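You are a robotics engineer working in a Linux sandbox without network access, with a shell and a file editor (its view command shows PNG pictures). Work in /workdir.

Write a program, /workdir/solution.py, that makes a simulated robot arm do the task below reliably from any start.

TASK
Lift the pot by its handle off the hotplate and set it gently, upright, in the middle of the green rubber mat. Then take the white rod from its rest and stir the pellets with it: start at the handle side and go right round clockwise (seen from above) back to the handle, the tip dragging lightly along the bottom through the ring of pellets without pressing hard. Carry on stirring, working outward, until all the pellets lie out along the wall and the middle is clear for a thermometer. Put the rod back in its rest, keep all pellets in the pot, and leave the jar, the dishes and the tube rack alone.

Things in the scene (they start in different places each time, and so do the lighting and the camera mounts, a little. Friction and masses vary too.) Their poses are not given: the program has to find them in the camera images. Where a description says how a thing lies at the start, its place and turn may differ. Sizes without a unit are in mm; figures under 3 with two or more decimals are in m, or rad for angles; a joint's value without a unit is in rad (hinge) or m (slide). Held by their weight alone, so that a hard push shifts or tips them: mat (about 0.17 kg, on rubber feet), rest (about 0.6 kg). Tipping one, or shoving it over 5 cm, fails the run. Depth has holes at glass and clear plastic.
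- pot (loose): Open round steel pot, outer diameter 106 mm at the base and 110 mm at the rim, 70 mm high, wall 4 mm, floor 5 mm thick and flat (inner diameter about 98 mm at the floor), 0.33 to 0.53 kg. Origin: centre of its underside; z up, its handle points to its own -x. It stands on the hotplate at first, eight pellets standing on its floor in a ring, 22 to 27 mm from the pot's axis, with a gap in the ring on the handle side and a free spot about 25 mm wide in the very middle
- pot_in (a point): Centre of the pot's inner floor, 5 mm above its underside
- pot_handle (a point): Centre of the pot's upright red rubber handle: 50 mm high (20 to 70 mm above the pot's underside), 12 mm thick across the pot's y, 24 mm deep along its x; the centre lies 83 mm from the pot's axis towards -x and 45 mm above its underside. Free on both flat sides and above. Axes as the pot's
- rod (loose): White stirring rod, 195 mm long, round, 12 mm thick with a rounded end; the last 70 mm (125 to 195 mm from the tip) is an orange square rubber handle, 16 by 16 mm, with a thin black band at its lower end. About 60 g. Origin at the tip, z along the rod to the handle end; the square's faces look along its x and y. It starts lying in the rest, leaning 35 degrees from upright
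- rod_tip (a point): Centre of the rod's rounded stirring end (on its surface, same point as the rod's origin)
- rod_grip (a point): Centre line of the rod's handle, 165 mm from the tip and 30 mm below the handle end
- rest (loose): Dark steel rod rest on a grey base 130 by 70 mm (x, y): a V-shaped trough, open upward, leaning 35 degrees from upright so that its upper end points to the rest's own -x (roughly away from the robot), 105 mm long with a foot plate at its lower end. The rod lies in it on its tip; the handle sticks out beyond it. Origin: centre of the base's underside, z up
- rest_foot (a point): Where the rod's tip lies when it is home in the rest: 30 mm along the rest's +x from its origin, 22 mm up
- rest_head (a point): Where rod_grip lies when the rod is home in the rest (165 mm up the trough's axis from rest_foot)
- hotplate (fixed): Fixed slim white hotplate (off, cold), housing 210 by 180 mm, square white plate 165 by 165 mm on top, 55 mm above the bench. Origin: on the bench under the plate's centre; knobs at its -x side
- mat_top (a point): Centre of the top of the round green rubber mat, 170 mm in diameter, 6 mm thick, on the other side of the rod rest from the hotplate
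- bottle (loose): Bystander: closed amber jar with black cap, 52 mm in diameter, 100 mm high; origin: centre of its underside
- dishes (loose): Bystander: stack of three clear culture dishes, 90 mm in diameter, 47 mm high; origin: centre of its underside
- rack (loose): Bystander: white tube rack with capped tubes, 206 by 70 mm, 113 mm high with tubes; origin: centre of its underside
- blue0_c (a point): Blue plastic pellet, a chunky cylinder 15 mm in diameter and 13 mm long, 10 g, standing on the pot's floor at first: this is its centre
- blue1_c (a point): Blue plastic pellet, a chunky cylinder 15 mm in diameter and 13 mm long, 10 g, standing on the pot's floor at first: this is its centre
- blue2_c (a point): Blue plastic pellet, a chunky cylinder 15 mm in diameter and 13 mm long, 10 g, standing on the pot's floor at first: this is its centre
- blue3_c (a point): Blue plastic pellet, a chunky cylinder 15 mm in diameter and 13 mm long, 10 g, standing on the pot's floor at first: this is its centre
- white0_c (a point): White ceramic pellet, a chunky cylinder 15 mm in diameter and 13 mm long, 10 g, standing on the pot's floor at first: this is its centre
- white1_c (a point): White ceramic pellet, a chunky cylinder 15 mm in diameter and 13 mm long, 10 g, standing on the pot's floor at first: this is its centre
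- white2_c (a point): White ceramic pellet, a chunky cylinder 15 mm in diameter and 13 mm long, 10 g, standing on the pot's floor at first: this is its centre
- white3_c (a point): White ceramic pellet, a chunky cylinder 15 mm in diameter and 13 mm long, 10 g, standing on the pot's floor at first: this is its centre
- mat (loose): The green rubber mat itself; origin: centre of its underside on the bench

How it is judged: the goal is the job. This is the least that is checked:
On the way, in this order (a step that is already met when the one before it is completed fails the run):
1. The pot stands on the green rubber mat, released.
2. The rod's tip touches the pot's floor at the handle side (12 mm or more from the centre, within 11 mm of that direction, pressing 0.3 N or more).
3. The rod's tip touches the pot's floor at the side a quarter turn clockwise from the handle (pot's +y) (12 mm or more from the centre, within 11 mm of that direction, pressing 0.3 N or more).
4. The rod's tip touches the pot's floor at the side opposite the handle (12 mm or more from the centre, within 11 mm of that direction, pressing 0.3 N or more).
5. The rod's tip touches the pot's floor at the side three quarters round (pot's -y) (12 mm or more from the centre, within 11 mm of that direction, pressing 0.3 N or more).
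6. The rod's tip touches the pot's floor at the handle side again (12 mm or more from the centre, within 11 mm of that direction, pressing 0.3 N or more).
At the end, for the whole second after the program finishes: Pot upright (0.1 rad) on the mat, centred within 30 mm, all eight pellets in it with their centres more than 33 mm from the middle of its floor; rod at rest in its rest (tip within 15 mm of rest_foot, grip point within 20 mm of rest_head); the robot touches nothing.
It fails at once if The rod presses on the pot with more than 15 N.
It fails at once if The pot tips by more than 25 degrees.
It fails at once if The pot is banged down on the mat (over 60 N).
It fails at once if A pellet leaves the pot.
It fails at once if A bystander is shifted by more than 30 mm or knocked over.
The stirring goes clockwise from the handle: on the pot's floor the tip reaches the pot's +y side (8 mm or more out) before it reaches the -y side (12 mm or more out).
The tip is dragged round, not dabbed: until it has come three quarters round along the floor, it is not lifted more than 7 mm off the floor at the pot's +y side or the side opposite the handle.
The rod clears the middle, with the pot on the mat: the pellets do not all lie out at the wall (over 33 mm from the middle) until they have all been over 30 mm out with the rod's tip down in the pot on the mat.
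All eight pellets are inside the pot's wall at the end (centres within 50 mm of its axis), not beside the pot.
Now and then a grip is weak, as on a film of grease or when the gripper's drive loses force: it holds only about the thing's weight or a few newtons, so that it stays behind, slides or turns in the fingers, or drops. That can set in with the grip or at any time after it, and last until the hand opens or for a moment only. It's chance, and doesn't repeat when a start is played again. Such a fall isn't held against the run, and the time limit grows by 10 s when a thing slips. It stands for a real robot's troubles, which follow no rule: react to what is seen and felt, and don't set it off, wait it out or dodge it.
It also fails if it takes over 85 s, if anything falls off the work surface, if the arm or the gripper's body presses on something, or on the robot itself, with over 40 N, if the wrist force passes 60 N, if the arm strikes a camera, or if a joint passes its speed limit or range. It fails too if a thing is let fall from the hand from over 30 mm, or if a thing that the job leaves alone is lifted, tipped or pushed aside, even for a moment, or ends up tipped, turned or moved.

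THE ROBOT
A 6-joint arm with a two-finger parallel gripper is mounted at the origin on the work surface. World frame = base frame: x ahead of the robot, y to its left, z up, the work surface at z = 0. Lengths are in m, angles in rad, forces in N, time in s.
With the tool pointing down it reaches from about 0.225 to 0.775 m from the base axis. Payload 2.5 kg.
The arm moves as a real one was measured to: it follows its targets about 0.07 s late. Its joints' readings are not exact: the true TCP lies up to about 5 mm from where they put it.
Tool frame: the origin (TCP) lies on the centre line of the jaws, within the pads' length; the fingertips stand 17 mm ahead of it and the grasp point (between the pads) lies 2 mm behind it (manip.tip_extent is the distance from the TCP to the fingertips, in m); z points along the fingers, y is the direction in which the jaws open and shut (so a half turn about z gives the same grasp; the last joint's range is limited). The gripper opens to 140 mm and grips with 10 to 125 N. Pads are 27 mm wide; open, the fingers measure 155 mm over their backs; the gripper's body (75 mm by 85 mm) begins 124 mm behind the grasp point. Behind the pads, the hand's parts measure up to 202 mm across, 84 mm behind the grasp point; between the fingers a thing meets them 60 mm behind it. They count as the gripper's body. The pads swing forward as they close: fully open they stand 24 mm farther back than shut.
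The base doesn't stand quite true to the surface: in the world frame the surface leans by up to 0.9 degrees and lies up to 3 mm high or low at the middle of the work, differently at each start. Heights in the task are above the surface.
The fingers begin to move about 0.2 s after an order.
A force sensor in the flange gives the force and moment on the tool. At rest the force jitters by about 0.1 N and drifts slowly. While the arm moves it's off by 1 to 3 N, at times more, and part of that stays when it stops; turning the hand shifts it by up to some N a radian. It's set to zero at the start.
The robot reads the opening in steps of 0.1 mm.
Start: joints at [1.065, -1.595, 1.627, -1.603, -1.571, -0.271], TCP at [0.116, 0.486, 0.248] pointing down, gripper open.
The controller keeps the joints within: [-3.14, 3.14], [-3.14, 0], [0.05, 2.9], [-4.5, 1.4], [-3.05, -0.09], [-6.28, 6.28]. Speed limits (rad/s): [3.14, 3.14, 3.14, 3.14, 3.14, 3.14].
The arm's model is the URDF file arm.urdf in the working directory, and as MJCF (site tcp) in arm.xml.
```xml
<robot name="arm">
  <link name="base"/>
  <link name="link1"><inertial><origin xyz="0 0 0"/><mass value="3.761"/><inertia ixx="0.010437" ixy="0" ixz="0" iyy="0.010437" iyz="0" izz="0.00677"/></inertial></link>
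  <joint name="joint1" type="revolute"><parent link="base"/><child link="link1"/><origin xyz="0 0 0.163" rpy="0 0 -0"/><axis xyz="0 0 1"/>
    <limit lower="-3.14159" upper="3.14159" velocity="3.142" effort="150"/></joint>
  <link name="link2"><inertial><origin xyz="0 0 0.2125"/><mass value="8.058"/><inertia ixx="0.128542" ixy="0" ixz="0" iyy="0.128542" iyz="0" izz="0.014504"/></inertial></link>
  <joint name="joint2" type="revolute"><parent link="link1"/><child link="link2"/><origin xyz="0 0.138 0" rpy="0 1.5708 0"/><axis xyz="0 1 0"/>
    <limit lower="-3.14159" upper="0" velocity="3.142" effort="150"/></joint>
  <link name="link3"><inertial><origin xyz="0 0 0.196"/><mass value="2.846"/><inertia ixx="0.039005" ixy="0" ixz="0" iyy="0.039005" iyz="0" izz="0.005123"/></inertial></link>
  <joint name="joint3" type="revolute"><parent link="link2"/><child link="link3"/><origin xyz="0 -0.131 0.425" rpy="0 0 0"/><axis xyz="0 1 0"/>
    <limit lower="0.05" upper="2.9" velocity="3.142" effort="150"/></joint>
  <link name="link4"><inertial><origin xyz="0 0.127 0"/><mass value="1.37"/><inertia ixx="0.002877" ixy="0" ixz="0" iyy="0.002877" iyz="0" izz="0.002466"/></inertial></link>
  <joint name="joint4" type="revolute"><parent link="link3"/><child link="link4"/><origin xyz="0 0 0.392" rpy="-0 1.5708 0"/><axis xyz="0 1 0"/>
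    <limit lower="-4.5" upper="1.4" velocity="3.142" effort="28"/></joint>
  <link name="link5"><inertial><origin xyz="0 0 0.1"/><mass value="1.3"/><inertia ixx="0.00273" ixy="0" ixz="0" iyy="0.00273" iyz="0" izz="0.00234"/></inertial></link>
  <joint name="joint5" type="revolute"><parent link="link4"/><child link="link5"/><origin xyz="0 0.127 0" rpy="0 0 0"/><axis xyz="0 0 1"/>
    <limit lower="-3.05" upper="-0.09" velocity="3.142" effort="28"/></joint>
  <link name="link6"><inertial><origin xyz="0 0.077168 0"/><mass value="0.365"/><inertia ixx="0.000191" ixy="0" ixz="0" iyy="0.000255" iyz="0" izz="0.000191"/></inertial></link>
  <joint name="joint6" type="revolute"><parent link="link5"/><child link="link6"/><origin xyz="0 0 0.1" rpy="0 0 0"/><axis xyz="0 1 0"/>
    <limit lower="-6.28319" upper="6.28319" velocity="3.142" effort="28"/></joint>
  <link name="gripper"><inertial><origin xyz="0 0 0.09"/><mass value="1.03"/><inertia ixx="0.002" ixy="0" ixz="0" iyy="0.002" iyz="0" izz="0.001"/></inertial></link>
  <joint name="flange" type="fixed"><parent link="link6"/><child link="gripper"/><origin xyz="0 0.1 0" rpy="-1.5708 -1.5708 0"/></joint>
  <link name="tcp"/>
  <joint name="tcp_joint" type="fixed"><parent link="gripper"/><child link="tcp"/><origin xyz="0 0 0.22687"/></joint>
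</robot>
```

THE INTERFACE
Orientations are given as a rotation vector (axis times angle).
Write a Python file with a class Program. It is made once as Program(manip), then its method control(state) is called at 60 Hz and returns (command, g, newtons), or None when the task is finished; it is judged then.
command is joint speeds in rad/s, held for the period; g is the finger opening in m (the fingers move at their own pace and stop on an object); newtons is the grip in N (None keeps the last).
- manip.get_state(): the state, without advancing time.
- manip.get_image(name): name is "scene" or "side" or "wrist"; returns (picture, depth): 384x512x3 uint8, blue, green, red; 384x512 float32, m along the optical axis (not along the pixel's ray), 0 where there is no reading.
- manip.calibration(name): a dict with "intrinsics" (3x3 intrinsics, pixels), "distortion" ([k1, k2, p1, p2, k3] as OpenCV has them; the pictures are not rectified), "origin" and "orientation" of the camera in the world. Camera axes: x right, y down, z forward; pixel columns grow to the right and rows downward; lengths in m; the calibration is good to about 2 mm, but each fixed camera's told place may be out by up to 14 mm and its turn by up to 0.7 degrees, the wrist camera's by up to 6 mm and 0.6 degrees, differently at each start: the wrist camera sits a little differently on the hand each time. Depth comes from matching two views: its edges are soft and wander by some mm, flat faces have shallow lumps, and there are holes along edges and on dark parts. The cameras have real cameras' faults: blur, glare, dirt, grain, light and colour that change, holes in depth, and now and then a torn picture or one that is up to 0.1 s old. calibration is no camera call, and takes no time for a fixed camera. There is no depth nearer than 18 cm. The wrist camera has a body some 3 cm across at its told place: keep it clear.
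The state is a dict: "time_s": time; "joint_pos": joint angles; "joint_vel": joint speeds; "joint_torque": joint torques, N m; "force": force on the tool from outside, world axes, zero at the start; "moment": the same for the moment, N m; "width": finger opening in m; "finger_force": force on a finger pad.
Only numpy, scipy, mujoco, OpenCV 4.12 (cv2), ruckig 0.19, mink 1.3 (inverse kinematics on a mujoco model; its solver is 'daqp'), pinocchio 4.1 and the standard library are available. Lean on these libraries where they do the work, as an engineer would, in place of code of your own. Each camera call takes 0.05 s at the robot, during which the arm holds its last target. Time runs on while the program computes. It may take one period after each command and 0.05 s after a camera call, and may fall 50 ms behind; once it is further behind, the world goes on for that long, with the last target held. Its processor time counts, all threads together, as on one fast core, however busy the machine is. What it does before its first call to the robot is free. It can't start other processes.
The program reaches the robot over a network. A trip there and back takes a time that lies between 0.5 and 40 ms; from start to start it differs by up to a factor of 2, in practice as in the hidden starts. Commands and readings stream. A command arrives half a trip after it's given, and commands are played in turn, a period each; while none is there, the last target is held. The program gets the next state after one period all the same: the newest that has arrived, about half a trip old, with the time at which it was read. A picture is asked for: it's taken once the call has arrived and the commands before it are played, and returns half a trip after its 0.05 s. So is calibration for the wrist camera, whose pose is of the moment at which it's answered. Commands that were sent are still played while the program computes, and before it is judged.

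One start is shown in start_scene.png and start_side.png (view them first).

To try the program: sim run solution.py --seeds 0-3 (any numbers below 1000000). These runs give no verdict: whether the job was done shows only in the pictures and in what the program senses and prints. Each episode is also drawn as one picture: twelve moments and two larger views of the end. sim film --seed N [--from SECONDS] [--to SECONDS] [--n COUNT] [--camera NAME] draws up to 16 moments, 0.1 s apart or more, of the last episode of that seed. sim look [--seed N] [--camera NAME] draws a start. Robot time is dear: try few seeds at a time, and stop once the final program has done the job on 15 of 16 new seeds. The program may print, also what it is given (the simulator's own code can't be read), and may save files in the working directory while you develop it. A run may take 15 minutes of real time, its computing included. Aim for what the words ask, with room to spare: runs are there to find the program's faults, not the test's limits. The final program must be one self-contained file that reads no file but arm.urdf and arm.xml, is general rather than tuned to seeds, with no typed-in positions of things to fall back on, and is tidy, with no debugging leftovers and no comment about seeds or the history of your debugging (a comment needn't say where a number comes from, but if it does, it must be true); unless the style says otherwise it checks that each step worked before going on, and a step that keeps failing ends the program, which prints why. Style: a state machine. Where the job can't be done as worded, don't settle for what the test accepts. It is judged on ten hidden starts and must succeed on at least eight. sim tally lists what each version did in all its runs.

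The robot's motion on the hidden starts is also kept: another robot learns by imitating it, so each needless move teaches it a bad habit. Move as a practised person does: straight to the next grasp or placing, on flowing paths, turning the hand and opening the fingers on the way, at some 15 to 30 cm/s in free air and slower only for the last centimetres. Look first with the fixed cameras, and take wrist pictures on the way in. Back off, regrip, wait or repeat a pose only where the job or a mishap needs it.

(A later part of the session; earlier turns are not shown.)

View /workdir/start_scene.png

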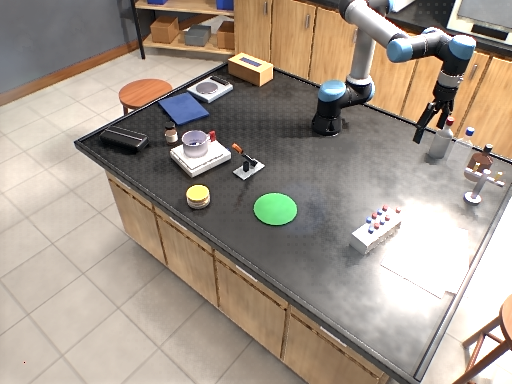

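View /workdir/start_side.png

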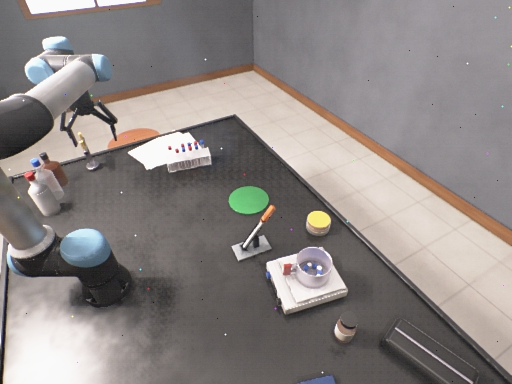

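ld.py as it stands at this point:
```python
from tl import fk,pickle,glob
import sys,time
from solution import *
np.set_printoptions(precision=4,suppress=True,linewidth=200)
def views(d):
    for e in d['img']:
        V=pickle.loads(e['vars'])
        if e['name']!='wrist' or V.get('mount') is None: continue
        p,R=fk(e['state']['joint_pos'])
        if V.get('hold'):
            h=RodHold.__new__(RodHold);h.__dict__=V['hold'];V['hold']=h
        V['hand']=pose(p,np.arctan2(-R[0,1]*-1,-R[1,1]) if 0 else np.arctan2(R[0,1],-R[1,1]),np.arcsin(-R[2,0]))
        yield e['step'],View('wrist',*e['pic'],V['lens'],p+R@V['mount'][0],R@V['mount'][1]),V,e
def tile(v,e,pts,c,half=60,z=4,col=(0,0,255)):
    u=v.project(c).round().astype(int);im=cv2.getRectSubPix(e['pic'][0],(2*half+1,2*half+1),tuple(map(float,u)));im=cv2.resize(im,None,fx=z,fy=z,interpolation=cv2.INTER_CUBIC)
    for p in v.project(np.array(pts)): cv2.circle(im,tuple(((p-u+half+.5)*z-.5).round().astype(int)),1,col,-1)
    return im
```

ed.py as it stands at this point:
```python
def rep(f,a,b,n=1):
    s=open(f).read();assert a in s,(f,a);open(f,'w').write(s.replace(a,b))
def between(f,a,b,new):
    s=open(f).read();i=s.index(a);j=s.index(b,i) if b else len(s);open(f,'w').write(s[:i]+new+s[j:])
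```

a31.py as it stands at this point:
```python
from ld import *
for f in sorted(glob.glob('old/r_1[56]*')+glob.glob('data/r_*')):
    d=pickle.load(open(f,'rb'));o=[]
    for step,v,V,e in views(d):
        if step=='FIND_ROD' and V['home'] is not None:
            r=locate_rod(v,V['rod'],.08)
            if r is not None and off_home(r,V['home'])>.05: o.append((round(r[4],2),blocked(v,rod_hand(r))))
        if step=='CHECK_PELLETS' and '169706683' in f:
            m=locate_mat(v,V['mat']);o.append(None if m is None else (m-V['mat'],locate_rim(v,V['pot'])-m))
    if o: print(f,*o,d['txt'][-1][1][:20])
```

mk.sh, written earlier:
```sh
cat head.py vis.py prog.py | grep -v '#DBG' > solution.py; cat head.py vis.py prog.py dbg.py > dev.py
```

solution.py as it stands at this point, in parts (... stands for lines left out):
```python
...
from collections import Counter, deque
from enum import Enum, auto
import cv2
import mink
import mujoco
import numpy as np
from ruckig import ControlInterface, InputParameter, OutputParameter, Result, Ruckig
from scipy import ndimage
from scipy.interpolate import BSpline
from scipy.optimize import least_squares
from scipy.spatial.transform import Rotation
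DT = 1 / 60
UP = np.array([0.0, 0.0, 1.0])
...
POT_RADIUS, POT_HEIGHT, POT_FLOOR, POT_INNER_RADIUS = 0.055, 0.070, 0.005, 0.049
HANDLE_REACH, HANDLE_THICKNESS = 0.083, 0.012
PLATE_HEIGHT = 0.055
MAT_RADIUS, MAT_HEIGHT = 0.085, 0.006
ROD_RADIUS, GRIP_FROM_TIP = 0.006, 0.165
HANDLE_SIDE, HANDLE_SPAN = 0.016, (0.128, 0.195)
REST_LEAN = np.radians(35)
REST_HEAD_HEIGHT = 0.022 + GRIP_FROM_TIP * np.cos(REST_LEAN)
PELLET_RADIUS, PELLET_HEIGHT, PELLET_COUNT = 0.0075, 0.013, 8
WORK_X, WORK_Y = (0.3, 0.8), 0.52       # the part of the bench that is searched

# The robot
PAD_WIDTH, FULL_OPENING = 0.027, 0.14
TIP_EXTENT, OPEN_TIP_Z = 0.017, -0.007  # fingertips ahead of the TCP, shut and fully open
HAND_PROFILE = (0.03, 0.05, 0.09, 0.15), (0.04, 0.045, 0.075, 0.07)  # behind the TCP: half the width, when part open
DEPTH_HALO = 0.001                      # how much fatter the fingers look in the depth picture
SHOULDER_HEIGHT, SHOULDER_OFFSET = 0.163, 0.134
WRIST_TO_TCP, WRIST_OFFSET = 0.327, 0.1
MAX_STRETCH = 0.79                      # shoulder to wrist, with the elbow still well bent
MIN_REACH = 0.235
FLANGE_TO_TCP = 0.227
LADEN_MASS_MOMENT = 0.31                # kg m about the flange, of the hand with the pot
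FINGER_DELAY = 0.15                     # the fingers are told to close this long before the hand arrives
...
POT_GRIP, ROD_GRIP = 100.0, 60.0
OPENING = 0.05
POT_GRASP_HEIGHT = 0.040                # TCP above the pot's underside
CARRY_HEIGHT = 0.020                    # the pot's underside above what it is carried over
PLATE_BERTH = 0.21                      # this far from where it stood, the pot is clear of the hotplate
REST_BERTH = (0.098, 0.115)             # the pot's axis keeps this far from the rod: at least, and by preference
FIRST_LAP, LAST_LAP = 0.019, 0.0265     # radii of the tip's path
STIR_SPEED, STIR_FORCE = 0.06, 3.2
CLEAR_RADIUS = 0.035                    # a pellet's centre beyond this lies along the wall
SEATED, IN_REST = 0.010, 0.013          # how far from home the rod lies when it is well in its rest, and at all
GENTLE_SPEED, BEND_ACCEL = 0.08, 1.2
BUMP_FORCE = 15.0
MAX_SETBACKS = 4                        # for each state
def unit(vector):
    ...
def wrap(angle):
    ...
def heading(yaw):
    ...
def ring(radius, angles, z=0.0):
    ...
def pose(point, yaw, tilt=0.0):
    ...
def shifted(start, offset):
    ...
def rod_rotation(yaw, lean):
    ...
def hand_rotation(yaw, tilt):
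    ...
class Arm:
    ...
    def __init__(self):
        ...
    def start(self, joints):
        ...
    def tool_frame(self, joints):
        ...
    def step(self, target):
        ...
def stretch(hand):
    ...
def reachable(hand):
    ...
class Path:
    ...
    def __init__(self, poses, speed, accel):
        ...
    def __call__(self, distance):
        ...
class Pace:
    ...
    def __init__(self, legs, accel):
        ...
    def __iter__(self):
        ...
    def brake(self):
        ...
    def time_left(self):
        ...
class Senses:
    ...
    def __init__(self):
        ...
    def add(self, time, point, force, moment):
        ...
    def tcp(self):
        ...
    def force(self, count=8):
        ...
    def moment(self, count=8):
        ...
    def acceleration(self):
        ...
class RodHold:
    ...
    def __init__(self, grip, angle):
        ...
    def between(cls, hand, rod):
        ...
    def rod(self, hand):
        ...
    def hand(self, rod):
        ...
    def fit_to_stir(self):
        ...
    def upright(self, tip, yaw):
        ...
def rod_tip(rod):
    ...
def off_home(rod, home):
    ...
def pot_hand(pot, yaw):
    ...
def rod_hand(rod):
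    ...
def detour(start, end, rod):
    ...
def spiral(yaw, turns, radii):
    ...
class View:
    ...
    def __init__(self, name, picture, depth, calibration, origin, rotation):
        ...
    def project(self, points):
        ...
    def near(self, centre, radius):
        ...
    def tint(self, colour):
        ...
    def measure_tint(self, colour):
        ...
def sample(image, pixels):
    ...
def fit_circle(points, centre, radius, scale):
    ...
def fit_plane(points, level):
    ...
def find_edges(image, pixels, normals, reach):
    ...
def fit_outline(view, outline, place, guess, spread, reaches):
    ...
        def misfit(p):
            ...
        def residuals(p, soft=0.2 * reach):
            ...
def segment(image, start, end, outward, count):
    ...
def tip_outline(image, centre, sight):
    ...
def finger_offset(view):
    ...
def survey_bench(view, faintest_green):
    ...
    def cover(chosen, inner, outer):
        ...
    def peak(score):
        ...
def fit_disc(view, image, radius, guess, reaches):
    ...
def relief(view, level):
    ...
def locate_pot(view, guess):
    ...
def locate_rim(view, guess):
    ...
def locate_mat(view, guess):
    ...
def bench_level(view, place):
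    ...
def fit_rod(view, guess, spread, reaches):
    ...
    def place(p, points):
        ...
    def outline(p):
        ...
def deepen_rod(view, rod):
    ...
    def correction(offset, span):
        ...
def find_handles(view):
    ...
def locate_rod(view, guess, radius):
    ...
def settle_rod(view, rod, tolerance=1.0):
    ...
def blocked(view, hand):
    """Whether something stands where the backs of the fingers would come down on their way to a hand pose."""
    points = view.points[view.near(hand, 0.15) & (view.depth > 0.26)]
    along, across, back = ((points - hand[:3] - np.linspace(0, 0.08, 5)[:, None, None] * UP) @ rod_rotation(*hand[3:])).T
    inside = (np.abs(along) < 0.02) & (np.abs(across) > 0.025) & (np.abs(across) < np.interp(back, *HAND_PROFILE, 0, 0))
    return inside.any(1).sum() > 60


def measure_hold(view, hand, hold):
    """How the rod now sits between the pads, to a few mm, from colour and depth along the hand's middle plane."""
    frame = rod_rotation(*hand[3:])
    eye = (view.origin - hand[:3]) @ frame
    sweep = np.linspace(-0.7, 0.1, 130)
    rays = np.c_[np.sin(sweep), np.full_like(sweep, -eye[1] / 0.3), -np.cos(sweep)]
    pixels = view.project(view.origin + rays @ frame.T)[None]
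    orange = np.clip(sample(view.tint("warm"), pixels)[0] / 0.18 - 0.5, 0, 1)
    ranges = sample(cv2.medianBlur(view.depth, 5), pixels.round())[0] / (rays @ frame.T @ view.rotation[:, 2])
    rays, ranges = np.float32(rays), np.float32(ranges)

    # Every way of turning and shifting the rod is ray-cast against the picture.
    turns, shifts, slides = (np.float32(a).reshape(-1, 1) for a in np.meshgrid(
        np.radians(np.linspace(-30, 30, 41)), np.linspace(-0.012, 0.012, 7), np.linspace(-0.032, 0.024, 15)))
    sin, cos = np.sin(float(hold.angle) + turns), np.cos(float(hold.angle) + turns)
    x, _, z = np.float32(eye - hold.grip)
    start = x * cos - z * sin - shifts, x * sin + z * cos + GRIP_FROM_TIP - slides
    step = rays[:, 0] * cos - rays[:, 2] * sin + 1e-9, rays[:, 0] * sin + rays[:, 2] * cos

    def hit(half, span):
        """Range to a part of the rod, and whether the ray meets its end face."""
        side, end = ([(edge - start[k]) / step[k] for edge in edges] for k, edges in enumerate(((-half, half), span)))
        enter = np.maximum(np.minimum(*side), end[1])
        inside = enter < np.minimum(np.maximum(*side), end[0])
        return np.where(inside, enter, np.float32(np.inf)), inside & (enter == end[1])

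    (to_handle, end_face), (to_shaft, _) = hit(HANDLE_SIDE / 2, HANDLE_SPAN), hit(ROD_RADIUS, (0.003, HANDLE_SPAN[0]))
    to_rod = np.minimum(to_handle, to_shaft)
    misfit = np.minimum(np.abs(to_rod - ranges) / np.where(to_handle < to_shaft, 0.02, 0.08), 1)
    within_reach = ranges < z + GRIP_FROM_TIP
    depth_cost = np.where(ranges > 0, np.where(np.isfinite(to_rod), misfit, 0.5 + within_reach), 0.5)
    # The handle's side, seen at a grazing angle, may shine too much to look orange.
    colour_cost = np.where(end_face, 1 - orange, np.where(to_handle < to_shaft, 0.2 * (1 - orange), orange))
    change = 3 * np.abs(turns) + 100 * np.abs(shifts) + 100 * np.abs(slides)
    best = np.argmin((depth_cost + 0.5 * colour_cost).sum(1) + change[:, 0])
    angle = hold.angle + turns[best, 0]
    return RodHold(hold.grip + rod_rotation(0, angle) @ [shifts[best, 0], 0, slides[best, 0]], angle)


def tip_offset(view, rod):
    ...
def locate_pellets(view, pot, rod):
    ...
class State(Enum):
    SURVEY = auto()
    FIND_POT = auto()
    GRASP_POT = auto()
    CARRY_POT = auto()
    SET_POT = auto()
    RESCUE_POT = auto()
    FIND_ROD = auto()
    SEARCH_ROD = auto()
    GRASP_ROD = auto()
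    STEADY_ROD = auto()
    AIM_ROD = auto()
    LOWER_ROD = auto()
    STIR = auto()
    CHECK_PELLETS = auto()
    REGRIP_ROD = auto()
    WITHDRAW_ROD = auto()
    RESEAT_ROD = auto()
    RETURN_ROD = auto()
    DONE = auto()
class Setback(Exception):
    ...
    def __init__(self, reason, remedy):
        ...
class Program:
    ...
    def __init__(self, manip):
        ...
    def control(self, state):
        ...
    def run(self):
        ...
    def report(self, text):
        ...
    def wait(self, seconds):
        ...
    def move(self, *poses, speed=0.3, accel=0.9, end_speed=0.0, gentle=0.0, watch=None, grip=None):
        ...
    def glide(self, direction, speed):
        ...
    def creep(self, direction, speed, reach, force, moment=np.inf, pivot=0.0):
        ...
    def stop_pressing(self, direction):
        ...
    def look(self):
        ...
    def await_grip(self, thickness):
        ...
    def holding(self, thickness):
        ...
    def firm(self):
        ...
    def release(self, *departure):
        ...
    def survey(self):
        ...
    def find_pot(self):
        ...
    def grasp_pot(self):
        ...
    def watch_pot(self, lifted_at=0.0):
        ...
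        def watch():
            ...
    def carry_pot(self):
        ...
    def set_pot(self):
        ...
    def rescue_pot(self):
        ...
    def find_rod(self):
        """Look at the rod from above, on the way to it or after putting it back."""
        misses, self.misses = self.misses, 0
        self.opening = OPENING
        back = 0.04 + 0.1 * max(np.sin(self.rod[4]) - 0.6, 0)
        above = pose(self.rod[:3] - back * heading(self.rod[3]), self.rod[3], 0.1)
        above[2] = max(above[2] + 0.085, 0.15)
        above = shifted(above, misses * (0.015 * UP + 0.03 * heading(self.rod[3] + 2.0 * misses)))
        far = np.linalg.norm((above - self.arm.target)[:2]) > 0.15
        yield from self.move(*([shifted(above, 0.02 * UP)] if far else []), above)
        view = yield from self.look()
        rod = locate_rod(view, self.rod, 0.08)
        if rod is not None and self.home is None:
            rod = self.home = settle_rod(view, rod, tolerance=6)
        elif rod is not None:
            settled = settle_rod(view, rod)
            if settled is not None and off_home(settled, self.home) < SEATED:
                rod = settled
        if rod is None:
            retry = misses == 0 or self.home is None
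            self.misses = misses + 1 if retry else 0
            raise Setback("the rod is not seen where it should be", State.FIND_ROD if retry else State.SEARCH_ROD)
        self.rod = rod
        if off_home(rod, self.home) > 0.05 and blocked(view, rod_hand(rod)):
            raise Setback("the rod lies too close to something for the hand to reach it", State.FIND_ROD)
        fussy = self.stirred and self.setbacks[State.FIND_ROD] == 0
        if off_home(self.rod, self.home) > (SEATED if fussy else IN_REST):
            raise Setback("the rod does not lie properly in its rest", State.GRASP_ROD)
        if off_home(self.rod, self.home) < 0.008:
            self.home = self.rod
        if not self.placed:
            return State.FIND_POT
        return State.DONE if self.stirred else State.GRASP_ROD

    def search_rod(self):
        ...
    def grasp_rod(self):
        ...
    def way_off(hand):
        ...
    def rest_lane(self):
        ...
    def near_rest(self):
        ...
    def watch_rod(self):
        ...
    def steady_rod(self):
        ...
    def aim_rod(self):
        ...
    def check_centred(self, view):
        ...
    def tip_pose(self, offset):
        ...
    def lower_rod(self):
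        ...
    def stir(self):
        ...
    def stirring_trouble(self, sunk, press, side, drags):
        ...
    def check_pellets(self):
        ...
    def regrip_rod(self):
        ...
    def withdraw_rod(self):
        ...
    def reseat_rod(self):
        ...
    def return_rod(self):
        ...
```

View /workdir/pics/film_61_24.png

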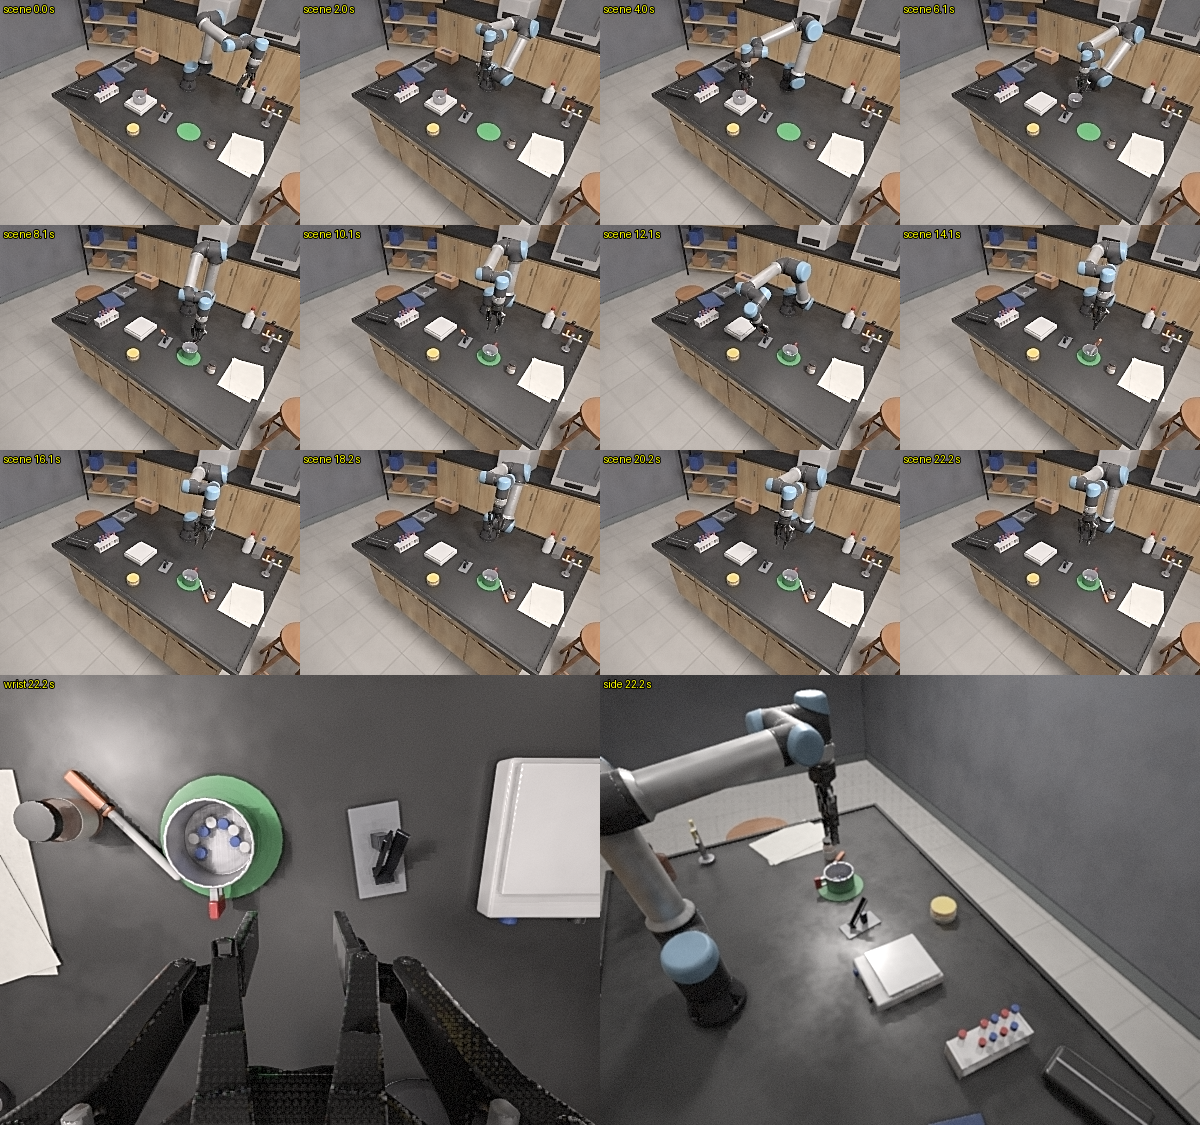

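```bash
cd /workdir && cat > a32.py <<'E'
from ld import *
import solution as S
d=pickle.load(open('data/r_171191732.pkl','rb'));T=[]
f0=S.fit_rod
def f(*a):
    r=f0(*a)
    if a[3]==(3,): print('   ',r)
    return r
S.fit_rod=f
for step,v,V,e in views(d):
    if step=='SEARCH_ROD':
        print(step,[(len(p),p.mean(0)) for p in find_handles(v)]);r=locate_rod(v,V['rod'],.4);print(r, None if r is None else blocked(v,rod_hand(r)))
        T.append(np.vstack([e['pic'][0],cv2.cvtColor(np.uint8(np.clip(v.tint('orange')*800,0,255)),8),cv2.cvtColor(np.uint8(np.clip(v.depth*400,0,255)),8)]))
cv2.imwrite('m.png',np.hstack(T[:3]))
E
python a32.py
```

View /workdir/m.png

```text
SEARCH_ROD [(951, array([0.2379, 0.6764, 0.0036])), (201, array([0.5274, 0.4718, 0.0309]))]
    (array([ 0.5267,  0.464 ,  0.0146, -2.4658,  1.4496]), np.float64(0.4883720930232558))
    (array([ 0.5136,  0.4545,  0.0084, -2.4573,  1.5145]), np.float64(0.3953488372093023))
    (array([ 0.5438,  0.4788,  0.0136, -2.4624,  1.4323]), np.float64(0.45348837209302323))
None None
SEARCH_ROD [(62, array([0.5129, 0.4746, 0.0885])), (661, array([0.2547, 0.6238, 0.003 ])), (152, array([0.534 , 0.4717, 0.0256]))]
    (array([ 0.5121,  0.47  ,  0.0827, -2.6766,  0.7793]), np.float64(0.38372093023255816))
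    (array([ 0.512 ,  0.4604,  0.0977, -2.5904,  0.7228]), np.float64(0.37209302325581395))
    (array([ 0.5227,  0.4736,  0.0742, -2.7752,  0.8796]), np.float64(0.3488372093023256))
    (array([ 0.2591,  0.6381, -0.005 , -1.6772,  1.6855]), np.float64(0.37209302325581395))
    (array([ 0.2593,  0.6104, -0.0057, -1.6753,  1.6923]), np.float64(0.4883720930232558))
    (array([ 0.2464,  0.6408, -0.0038, -1.7917,  1.657 ]), np.float64(0.29069767441860467))
    (array([ 0.5364,  0.4755,  0.0144, -2.8793,  1.4349]), np.float64(0.313953488372093))
    (array([ 0.5174,  0.4716,  0.0154, -2.8802,  1.4331]), np.float64(0.3953488372093023))
    (array([ 0.5396,  0.476 ,  0.0133, -2.884 ,  1.4498]), np.float64(0.313953488372093))
None None
SEARCH_ROD [(55, array([0.5025, 0.4776, 0.0935])), (256, array([0.5247, 0.4701, 0.0292]))]
    (array([ 0.5044,  0.483 ,  0.0968, -1.5317,  1.6183]), np.float64(0.4069767441860465))
    (array([ 0.5059,  0.466 ,  0.0952, -1.5183,  1.6303]), np.float64(0.3372093023255814))
    (array([ 0.5043,  0.4828,  0.0972, -1.533 ,  1.612 ]), np.float64(0.4069767441860465))
    (array([0.5323, 0.4744, 0.0197, 3.0724, 1.2384]), np.float64(0.3023255813953488))
    (array([ 0.5186,  0.4743,  0.0374, -3.0676,  1.102 ]), np.float64(0.3488372093023256))
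    (array([0.5325, 0.4734, 0.0161, 3.0697, 1.2632]), np.float64(0.313953488372093))
None None
SEARCH_ROD [(214, array([0.5198, 0.4896, 0.0896])), (787, array([0.2487, 0.634 , 0.0023])), (346, array([0.5389, 0.4741, 0.0203]))]
    (array([0.5187, 0.4877, 0.0937, 2.6433, 0.4377]), np.float64(0.45348837209302323))
    (array([0.5089, 0.5012, 0.1037, 2.4375, 0.4417]), np.float64(0.23255813953488372))
    (array([0.5266, 0.4826, 0.0802, 2.3086, 0.6434]), np.float64(0.20930232558139536))
    (array([ 0.5349,  0.4771,  0.0144, -2.8425,  1.4353]), np.float64(0.27906976744186046))
    (array([ 0.5286,  0.4741,  0.0163, -2.8192,  1.4143]), np.float64(0.23255813953488372))
    (array([ 0.5554,  0.4824,  0.0106, -2.8979,  1.4726]), np.float64(0.29069767441860467))
None None
SEARCH_ROD [(65, array([0.5144, 0.4744, 0.0841])), (671, array([0.254 , 0.625 , 0.0028])), (162, array([0.5348, 0.4727, 0.0264]))]
    (array([ 0.5159,  0.4684,  0.0846, -2.5753,  0.7786]), np.float64(0.37209302325581395))
    (array([ 0.5131,  0.4641,  0.0921, -2.5979,  0.7868]), np.float64(0.3953488372093023))
    (array([ 0.5215,  0.4922,  0.0473, -2.9548,  1.0897]), np.float64(0.3372093023255814))
    (array([ 0.2597,  0.6386, -0.005 , -1.6676,  1.6786]), np.float64(0.38372093023255816))
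    (array([ 0.2585,  0.6064, -0.0059, -1.6793,  1.6872]), np.float64(0.43023255813953487))
    (array([ 0.2459,  0.6493, -0.0048, -1.7864,  1.6664]), np.float64(0.23255813953488372))
    (array([ 0.5404,  0.483 ,  0.0148, -2.732 ,  1.4453]), np.float64(0.313953488372093))
    (array([ 0.5232,  0.4728,  0.0155, -2.7003,  1.4275]), np.float64(0.3488372093023256))
    (array([ 0.5416,  0.4846,  0.0183, -2.7581,  1.419 ]), np.float64(0.32558139534883723))
None None
```

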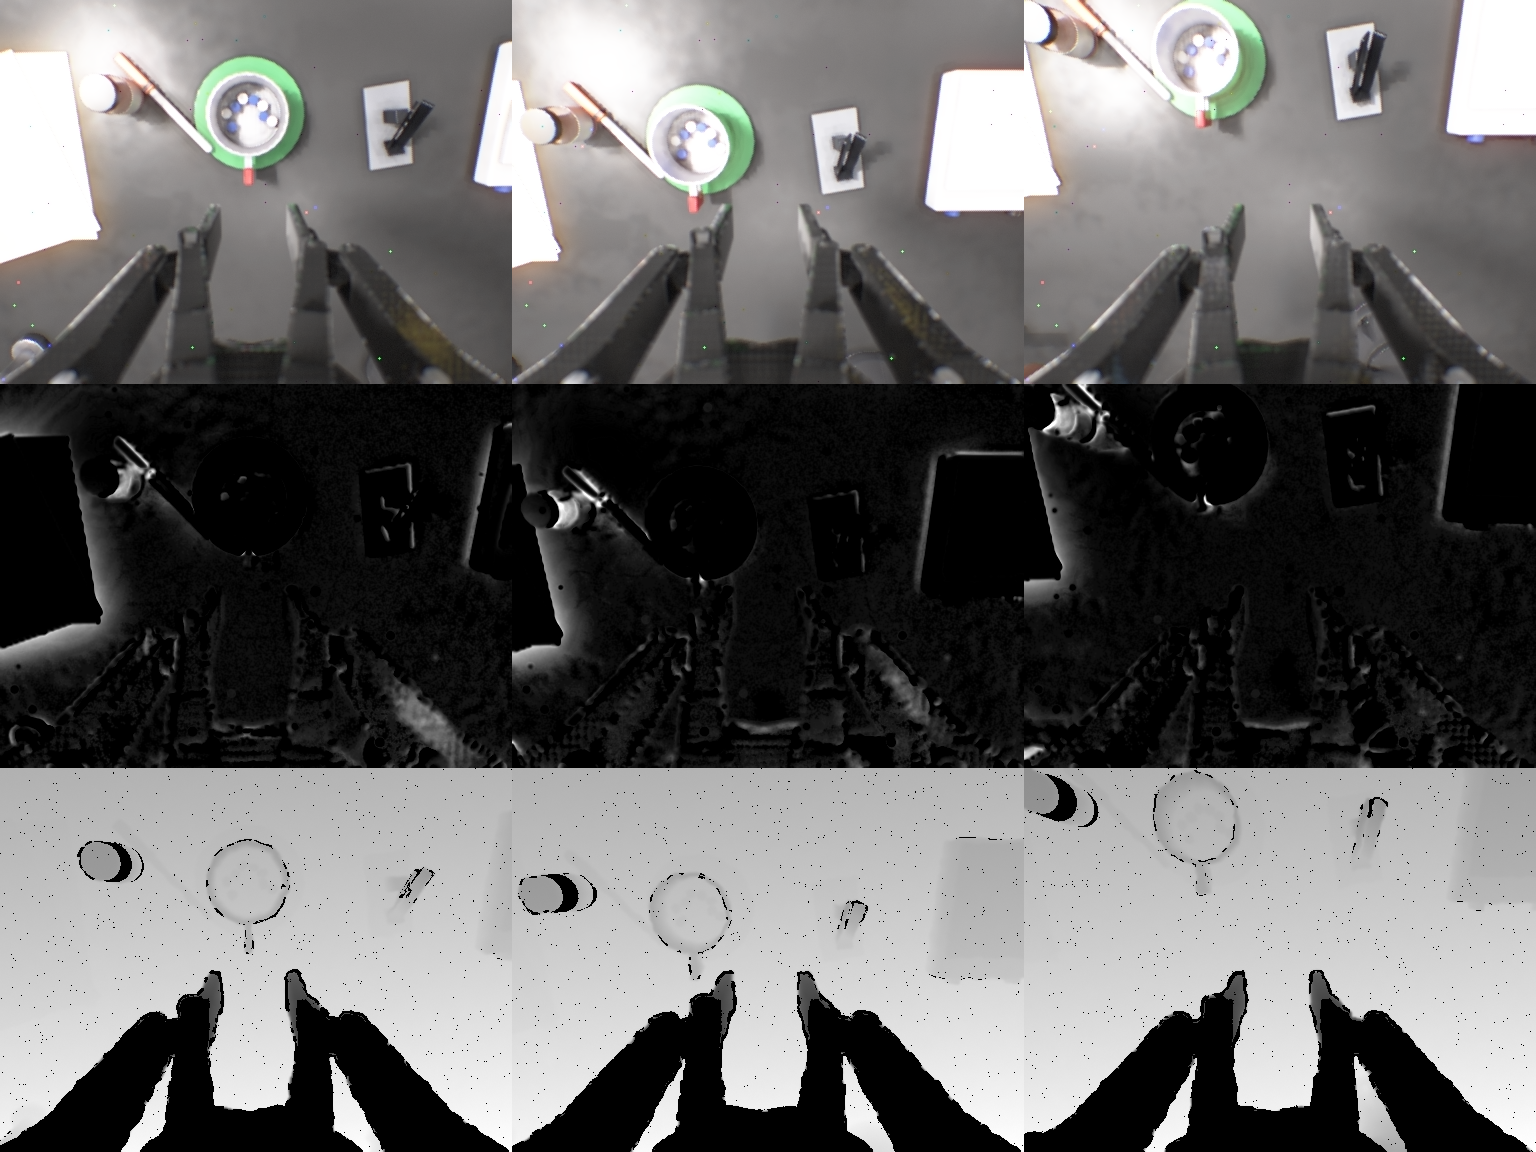

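```bash
cd /workdir && cat > e35.py <<'E'
from ed import *
between('vis.py','    along, across, back = ((points','    return inside.any','''    columns = points - np.linspace(0, 0.08, 5)[:, None, None] * UP
    along, across, back = ((columns - hand[:3]) @ rod_rotation(*hand[3:])).T
    inside = (abs(along) < 0.02) & (abs(across) > 0.025) & (abs(across) < np.interp(back, *HAND_PROFILE, 0, 0))
''')
E
python e35.py; sh mk.sh; grep -A8 "^def blocked" solution.py; cat > a33.py <<'E'
from ld import *
d=pickle.load(open('data/r_171191732.pkl','rb'))
for step,v,V,e in views(d):
    if step=='SEARCH_ROD': print(blocked(v,rod_hand(np.array([0.553,0.452,0.0123,0.5672,1.5753]))),blocked(v,rod_hand(np.array([0.62,0.40,0.0123,0.5672,1.5753]))))
E
python a33.py; python a31.py | grep -v 169706683; md5sum solution.py
```

```text
def blocked(view, hand):
    """Whether something stands where the backs of the fingers would come down on their way to a hand pose."""
    points = view.points[view.near(hand, 0.15) & (view.depth > 0.26)]
    columns = points - np.linspace(0, 0.08, 5)[:, None, None] * UP
    along, across, back = ((columns - hand[:3]) @ rod_rotation(*hand[3:])).T
    inside = (abs(along) < 0.02) & (abs(across) > 0.025) & (abs(across) < np.interp(back, *HAND_PROFILE, 0, 0))
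    return inside.any(1).sum() > 60


False False
False False
False False
False False
False False
data/r_169721307.pkl (np.float64(1.58), np.False_) finished: the pot is
data/r_169868522.pkl (np.float64(1.97), np.False_) finished: the pot is
old/r_156402742.pkl (np.float64(2.27), np.True_) (np.float64(2.27), np.True_) giving up, SEARCH_RO
old/r_159584385.pkl (np.float64(1.53), np.False_) giving up, FIND_ROD 
old/r_159704320.pkl (np.float64(1.55), np.False_) giving up, SEARCH_RO
old/r_160916441.pkl (np.float64(1.56), np.False_) finished: the pot is
old/r_160934860.pkl (np.float64(1.55), np.False_) finished: the pot is
old/r_161015437.pkl (np.float64(1.54), np.False_) (np.float64(1.53), np.False_) finished: the pot is
old/r_162137792.pkl (np.float64(1.54), np.False_) finished: the pot is
3d96c86ff859d7d81bd6fc1baf8bbdbc  solution.py
```

```bash
cd /workdir && cat > a33.py <<'E'
from ld import *
d=pickle.load(open('data/r_171191732.pkl','rb'))
hand=rod_hand(np.array([0.553,0.452,0.0123,0.5672,1.5753]));print(hand)
for step,view,V,e in views(d):
    if step=='SEARCH_ROD':
        p=view.points[view.near(hand,.15)&(view.depth>.26)];p=p[(p[:,2]>.08)&(p[:,1]>.42)]
        l=(p-hand[:3])@rod_rotation(*hand[3:]);print(len(p),np.median(p,0),np.percentile(l,[2,50,98],axis=0).T.ravel())
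E
python a33.py
```

```text
[0.553  0.452  0.0276 0.5672 0.4681]
1197 [0.512  0.4918 0.1047] [-0.0631 -0.0461 -0.0234  0.036   0.0554  0.0786  0.0461  0.0626  0.0718]
1249 [0.513  0.4911 0.105 ] [-0.0623 -0.0453 -0.022   0.0357  0.0546  0.0821  0.0465  0.0628  0.0728]
1246 [0.5103 0.4865 0.1054] [-0.0642 -0.0505 -0.0288  0.036   0.0508  0.0746  0.0445  0.0605  0.0725]
1022 [0.5142 0.4907 0.104 ] [-0.0606 -0.0445 -0.0244  0.0354  0.0535  0.0816  0.0447  0.062   0.072 ]
1205 [0.5129 0.491  0.1046] [-0.0619 -0.0452 -0.0219  0.0358  0.0543  0.0818  0.0465  0.0624  0.0727]
```

```bash
cd /workdir && cat > e36.py <<'E'
from ed import *
between('vis.py','def blocked(','def measure_hold','''def blocked(view, start, end):
    """Whether something stands in the way of the fingers' backs between two hand poses."""
    points = view.points[view.near(end, 0.15) & (view.depth > 0.26) & (view.points[..., 2] > end[2] + 0.01)]
    met = np.zeros(len(points), bool)
    for hand in np.linspace(start, end, 10):
        along, across, back = ((points - hand[:3]) @ rod_rotation(*hand[3:])).T
        met |= (abs(along) < 0.02) & (abs(across) > 0.025) & (abs(across) < np.interp(back, *HAND_PROFILE, 0, 0))
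    return met.sum() > 30


''')
rep('head.py',"HAND_PROFILE = (0.03, 0.05, 0.09, 0.15), (0.04, 0.045, 0.075, 0.07)  # behind the TCP: half the width, when part open","HAND_PROFILE = (-0.017, 0.03, 0.09, 0.15), (0.04, 0.05, 0.08, 0.07)  # behind the TCP: half the width, when part open")
rep('prog.py','blocked(view, rod_hand(rod))','blocked(view, above, rod_hand(rod))')
E
python e36.py; sh mk.sh; grep -A11 "^def blocked" solution.py | tail -4; cat > a33.py <<'E'
from ld import *
d=pickle.load(open('data/r_171191732.pkl','rb'))
r=np.array([0.553,0.452,0.0123,0.5672,1.5753]);a=pose(r[:3]-.08*heading(r[3]),r[3],.1);a[2]=.15
for step,v,V,e in views(d):
    if step=='SEARCH_ROD': print(blocked(v,a,rod_hand(r)))
E
python a33.py; sed -i 's/blocked(v,rod_hand(r))/blocked(v,pose([*(r[:3]-.08*heading(r[3]))[:2],max(r[2]+.085,.15)],r[3],.1),rod_hand(r))/' a31.py; python a31.py | grep -v 169706683; awk 'length>120' solution.py
```

```text


def measure_hold(view, hand, hold):
    """How the rod now sits between the pads, to a few mm, from colour and depth along the hand's middle plane."""
True
True
True
True
True
data/r_169721307.pkl (np.float64(1.58), np.False_) finished: the pot is
data/r_169868522.pkl (np.float64(1.97), np.False_) finished: the pot is
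old/r_156402742.pkl (np.float64(2.27), np.True_) (np.float64(2.27), np.True_) giving up, SEARCH_RO
old/r_159584385.pkl (np.float64(1.53), np.False_) giving up, FIND_ROD 
old/r_159704320.pkl (np.float64(1.55), np.False_) giving up, SEARCH_RO
old/r_160916441.pkl (np.float64(1.56), np.False_) finished: the pot is
old/r_160934860.pkl (np.float64(1.55), np.False_) finished: the pot is
old/r_161015437.pkl (np.float64(1.54), np.False_) (np.float64(1.53), np.False_) finished: the pot is
old/r_162137792.pkl (np.float64(1.54), np.False_) finished: the pot is
```

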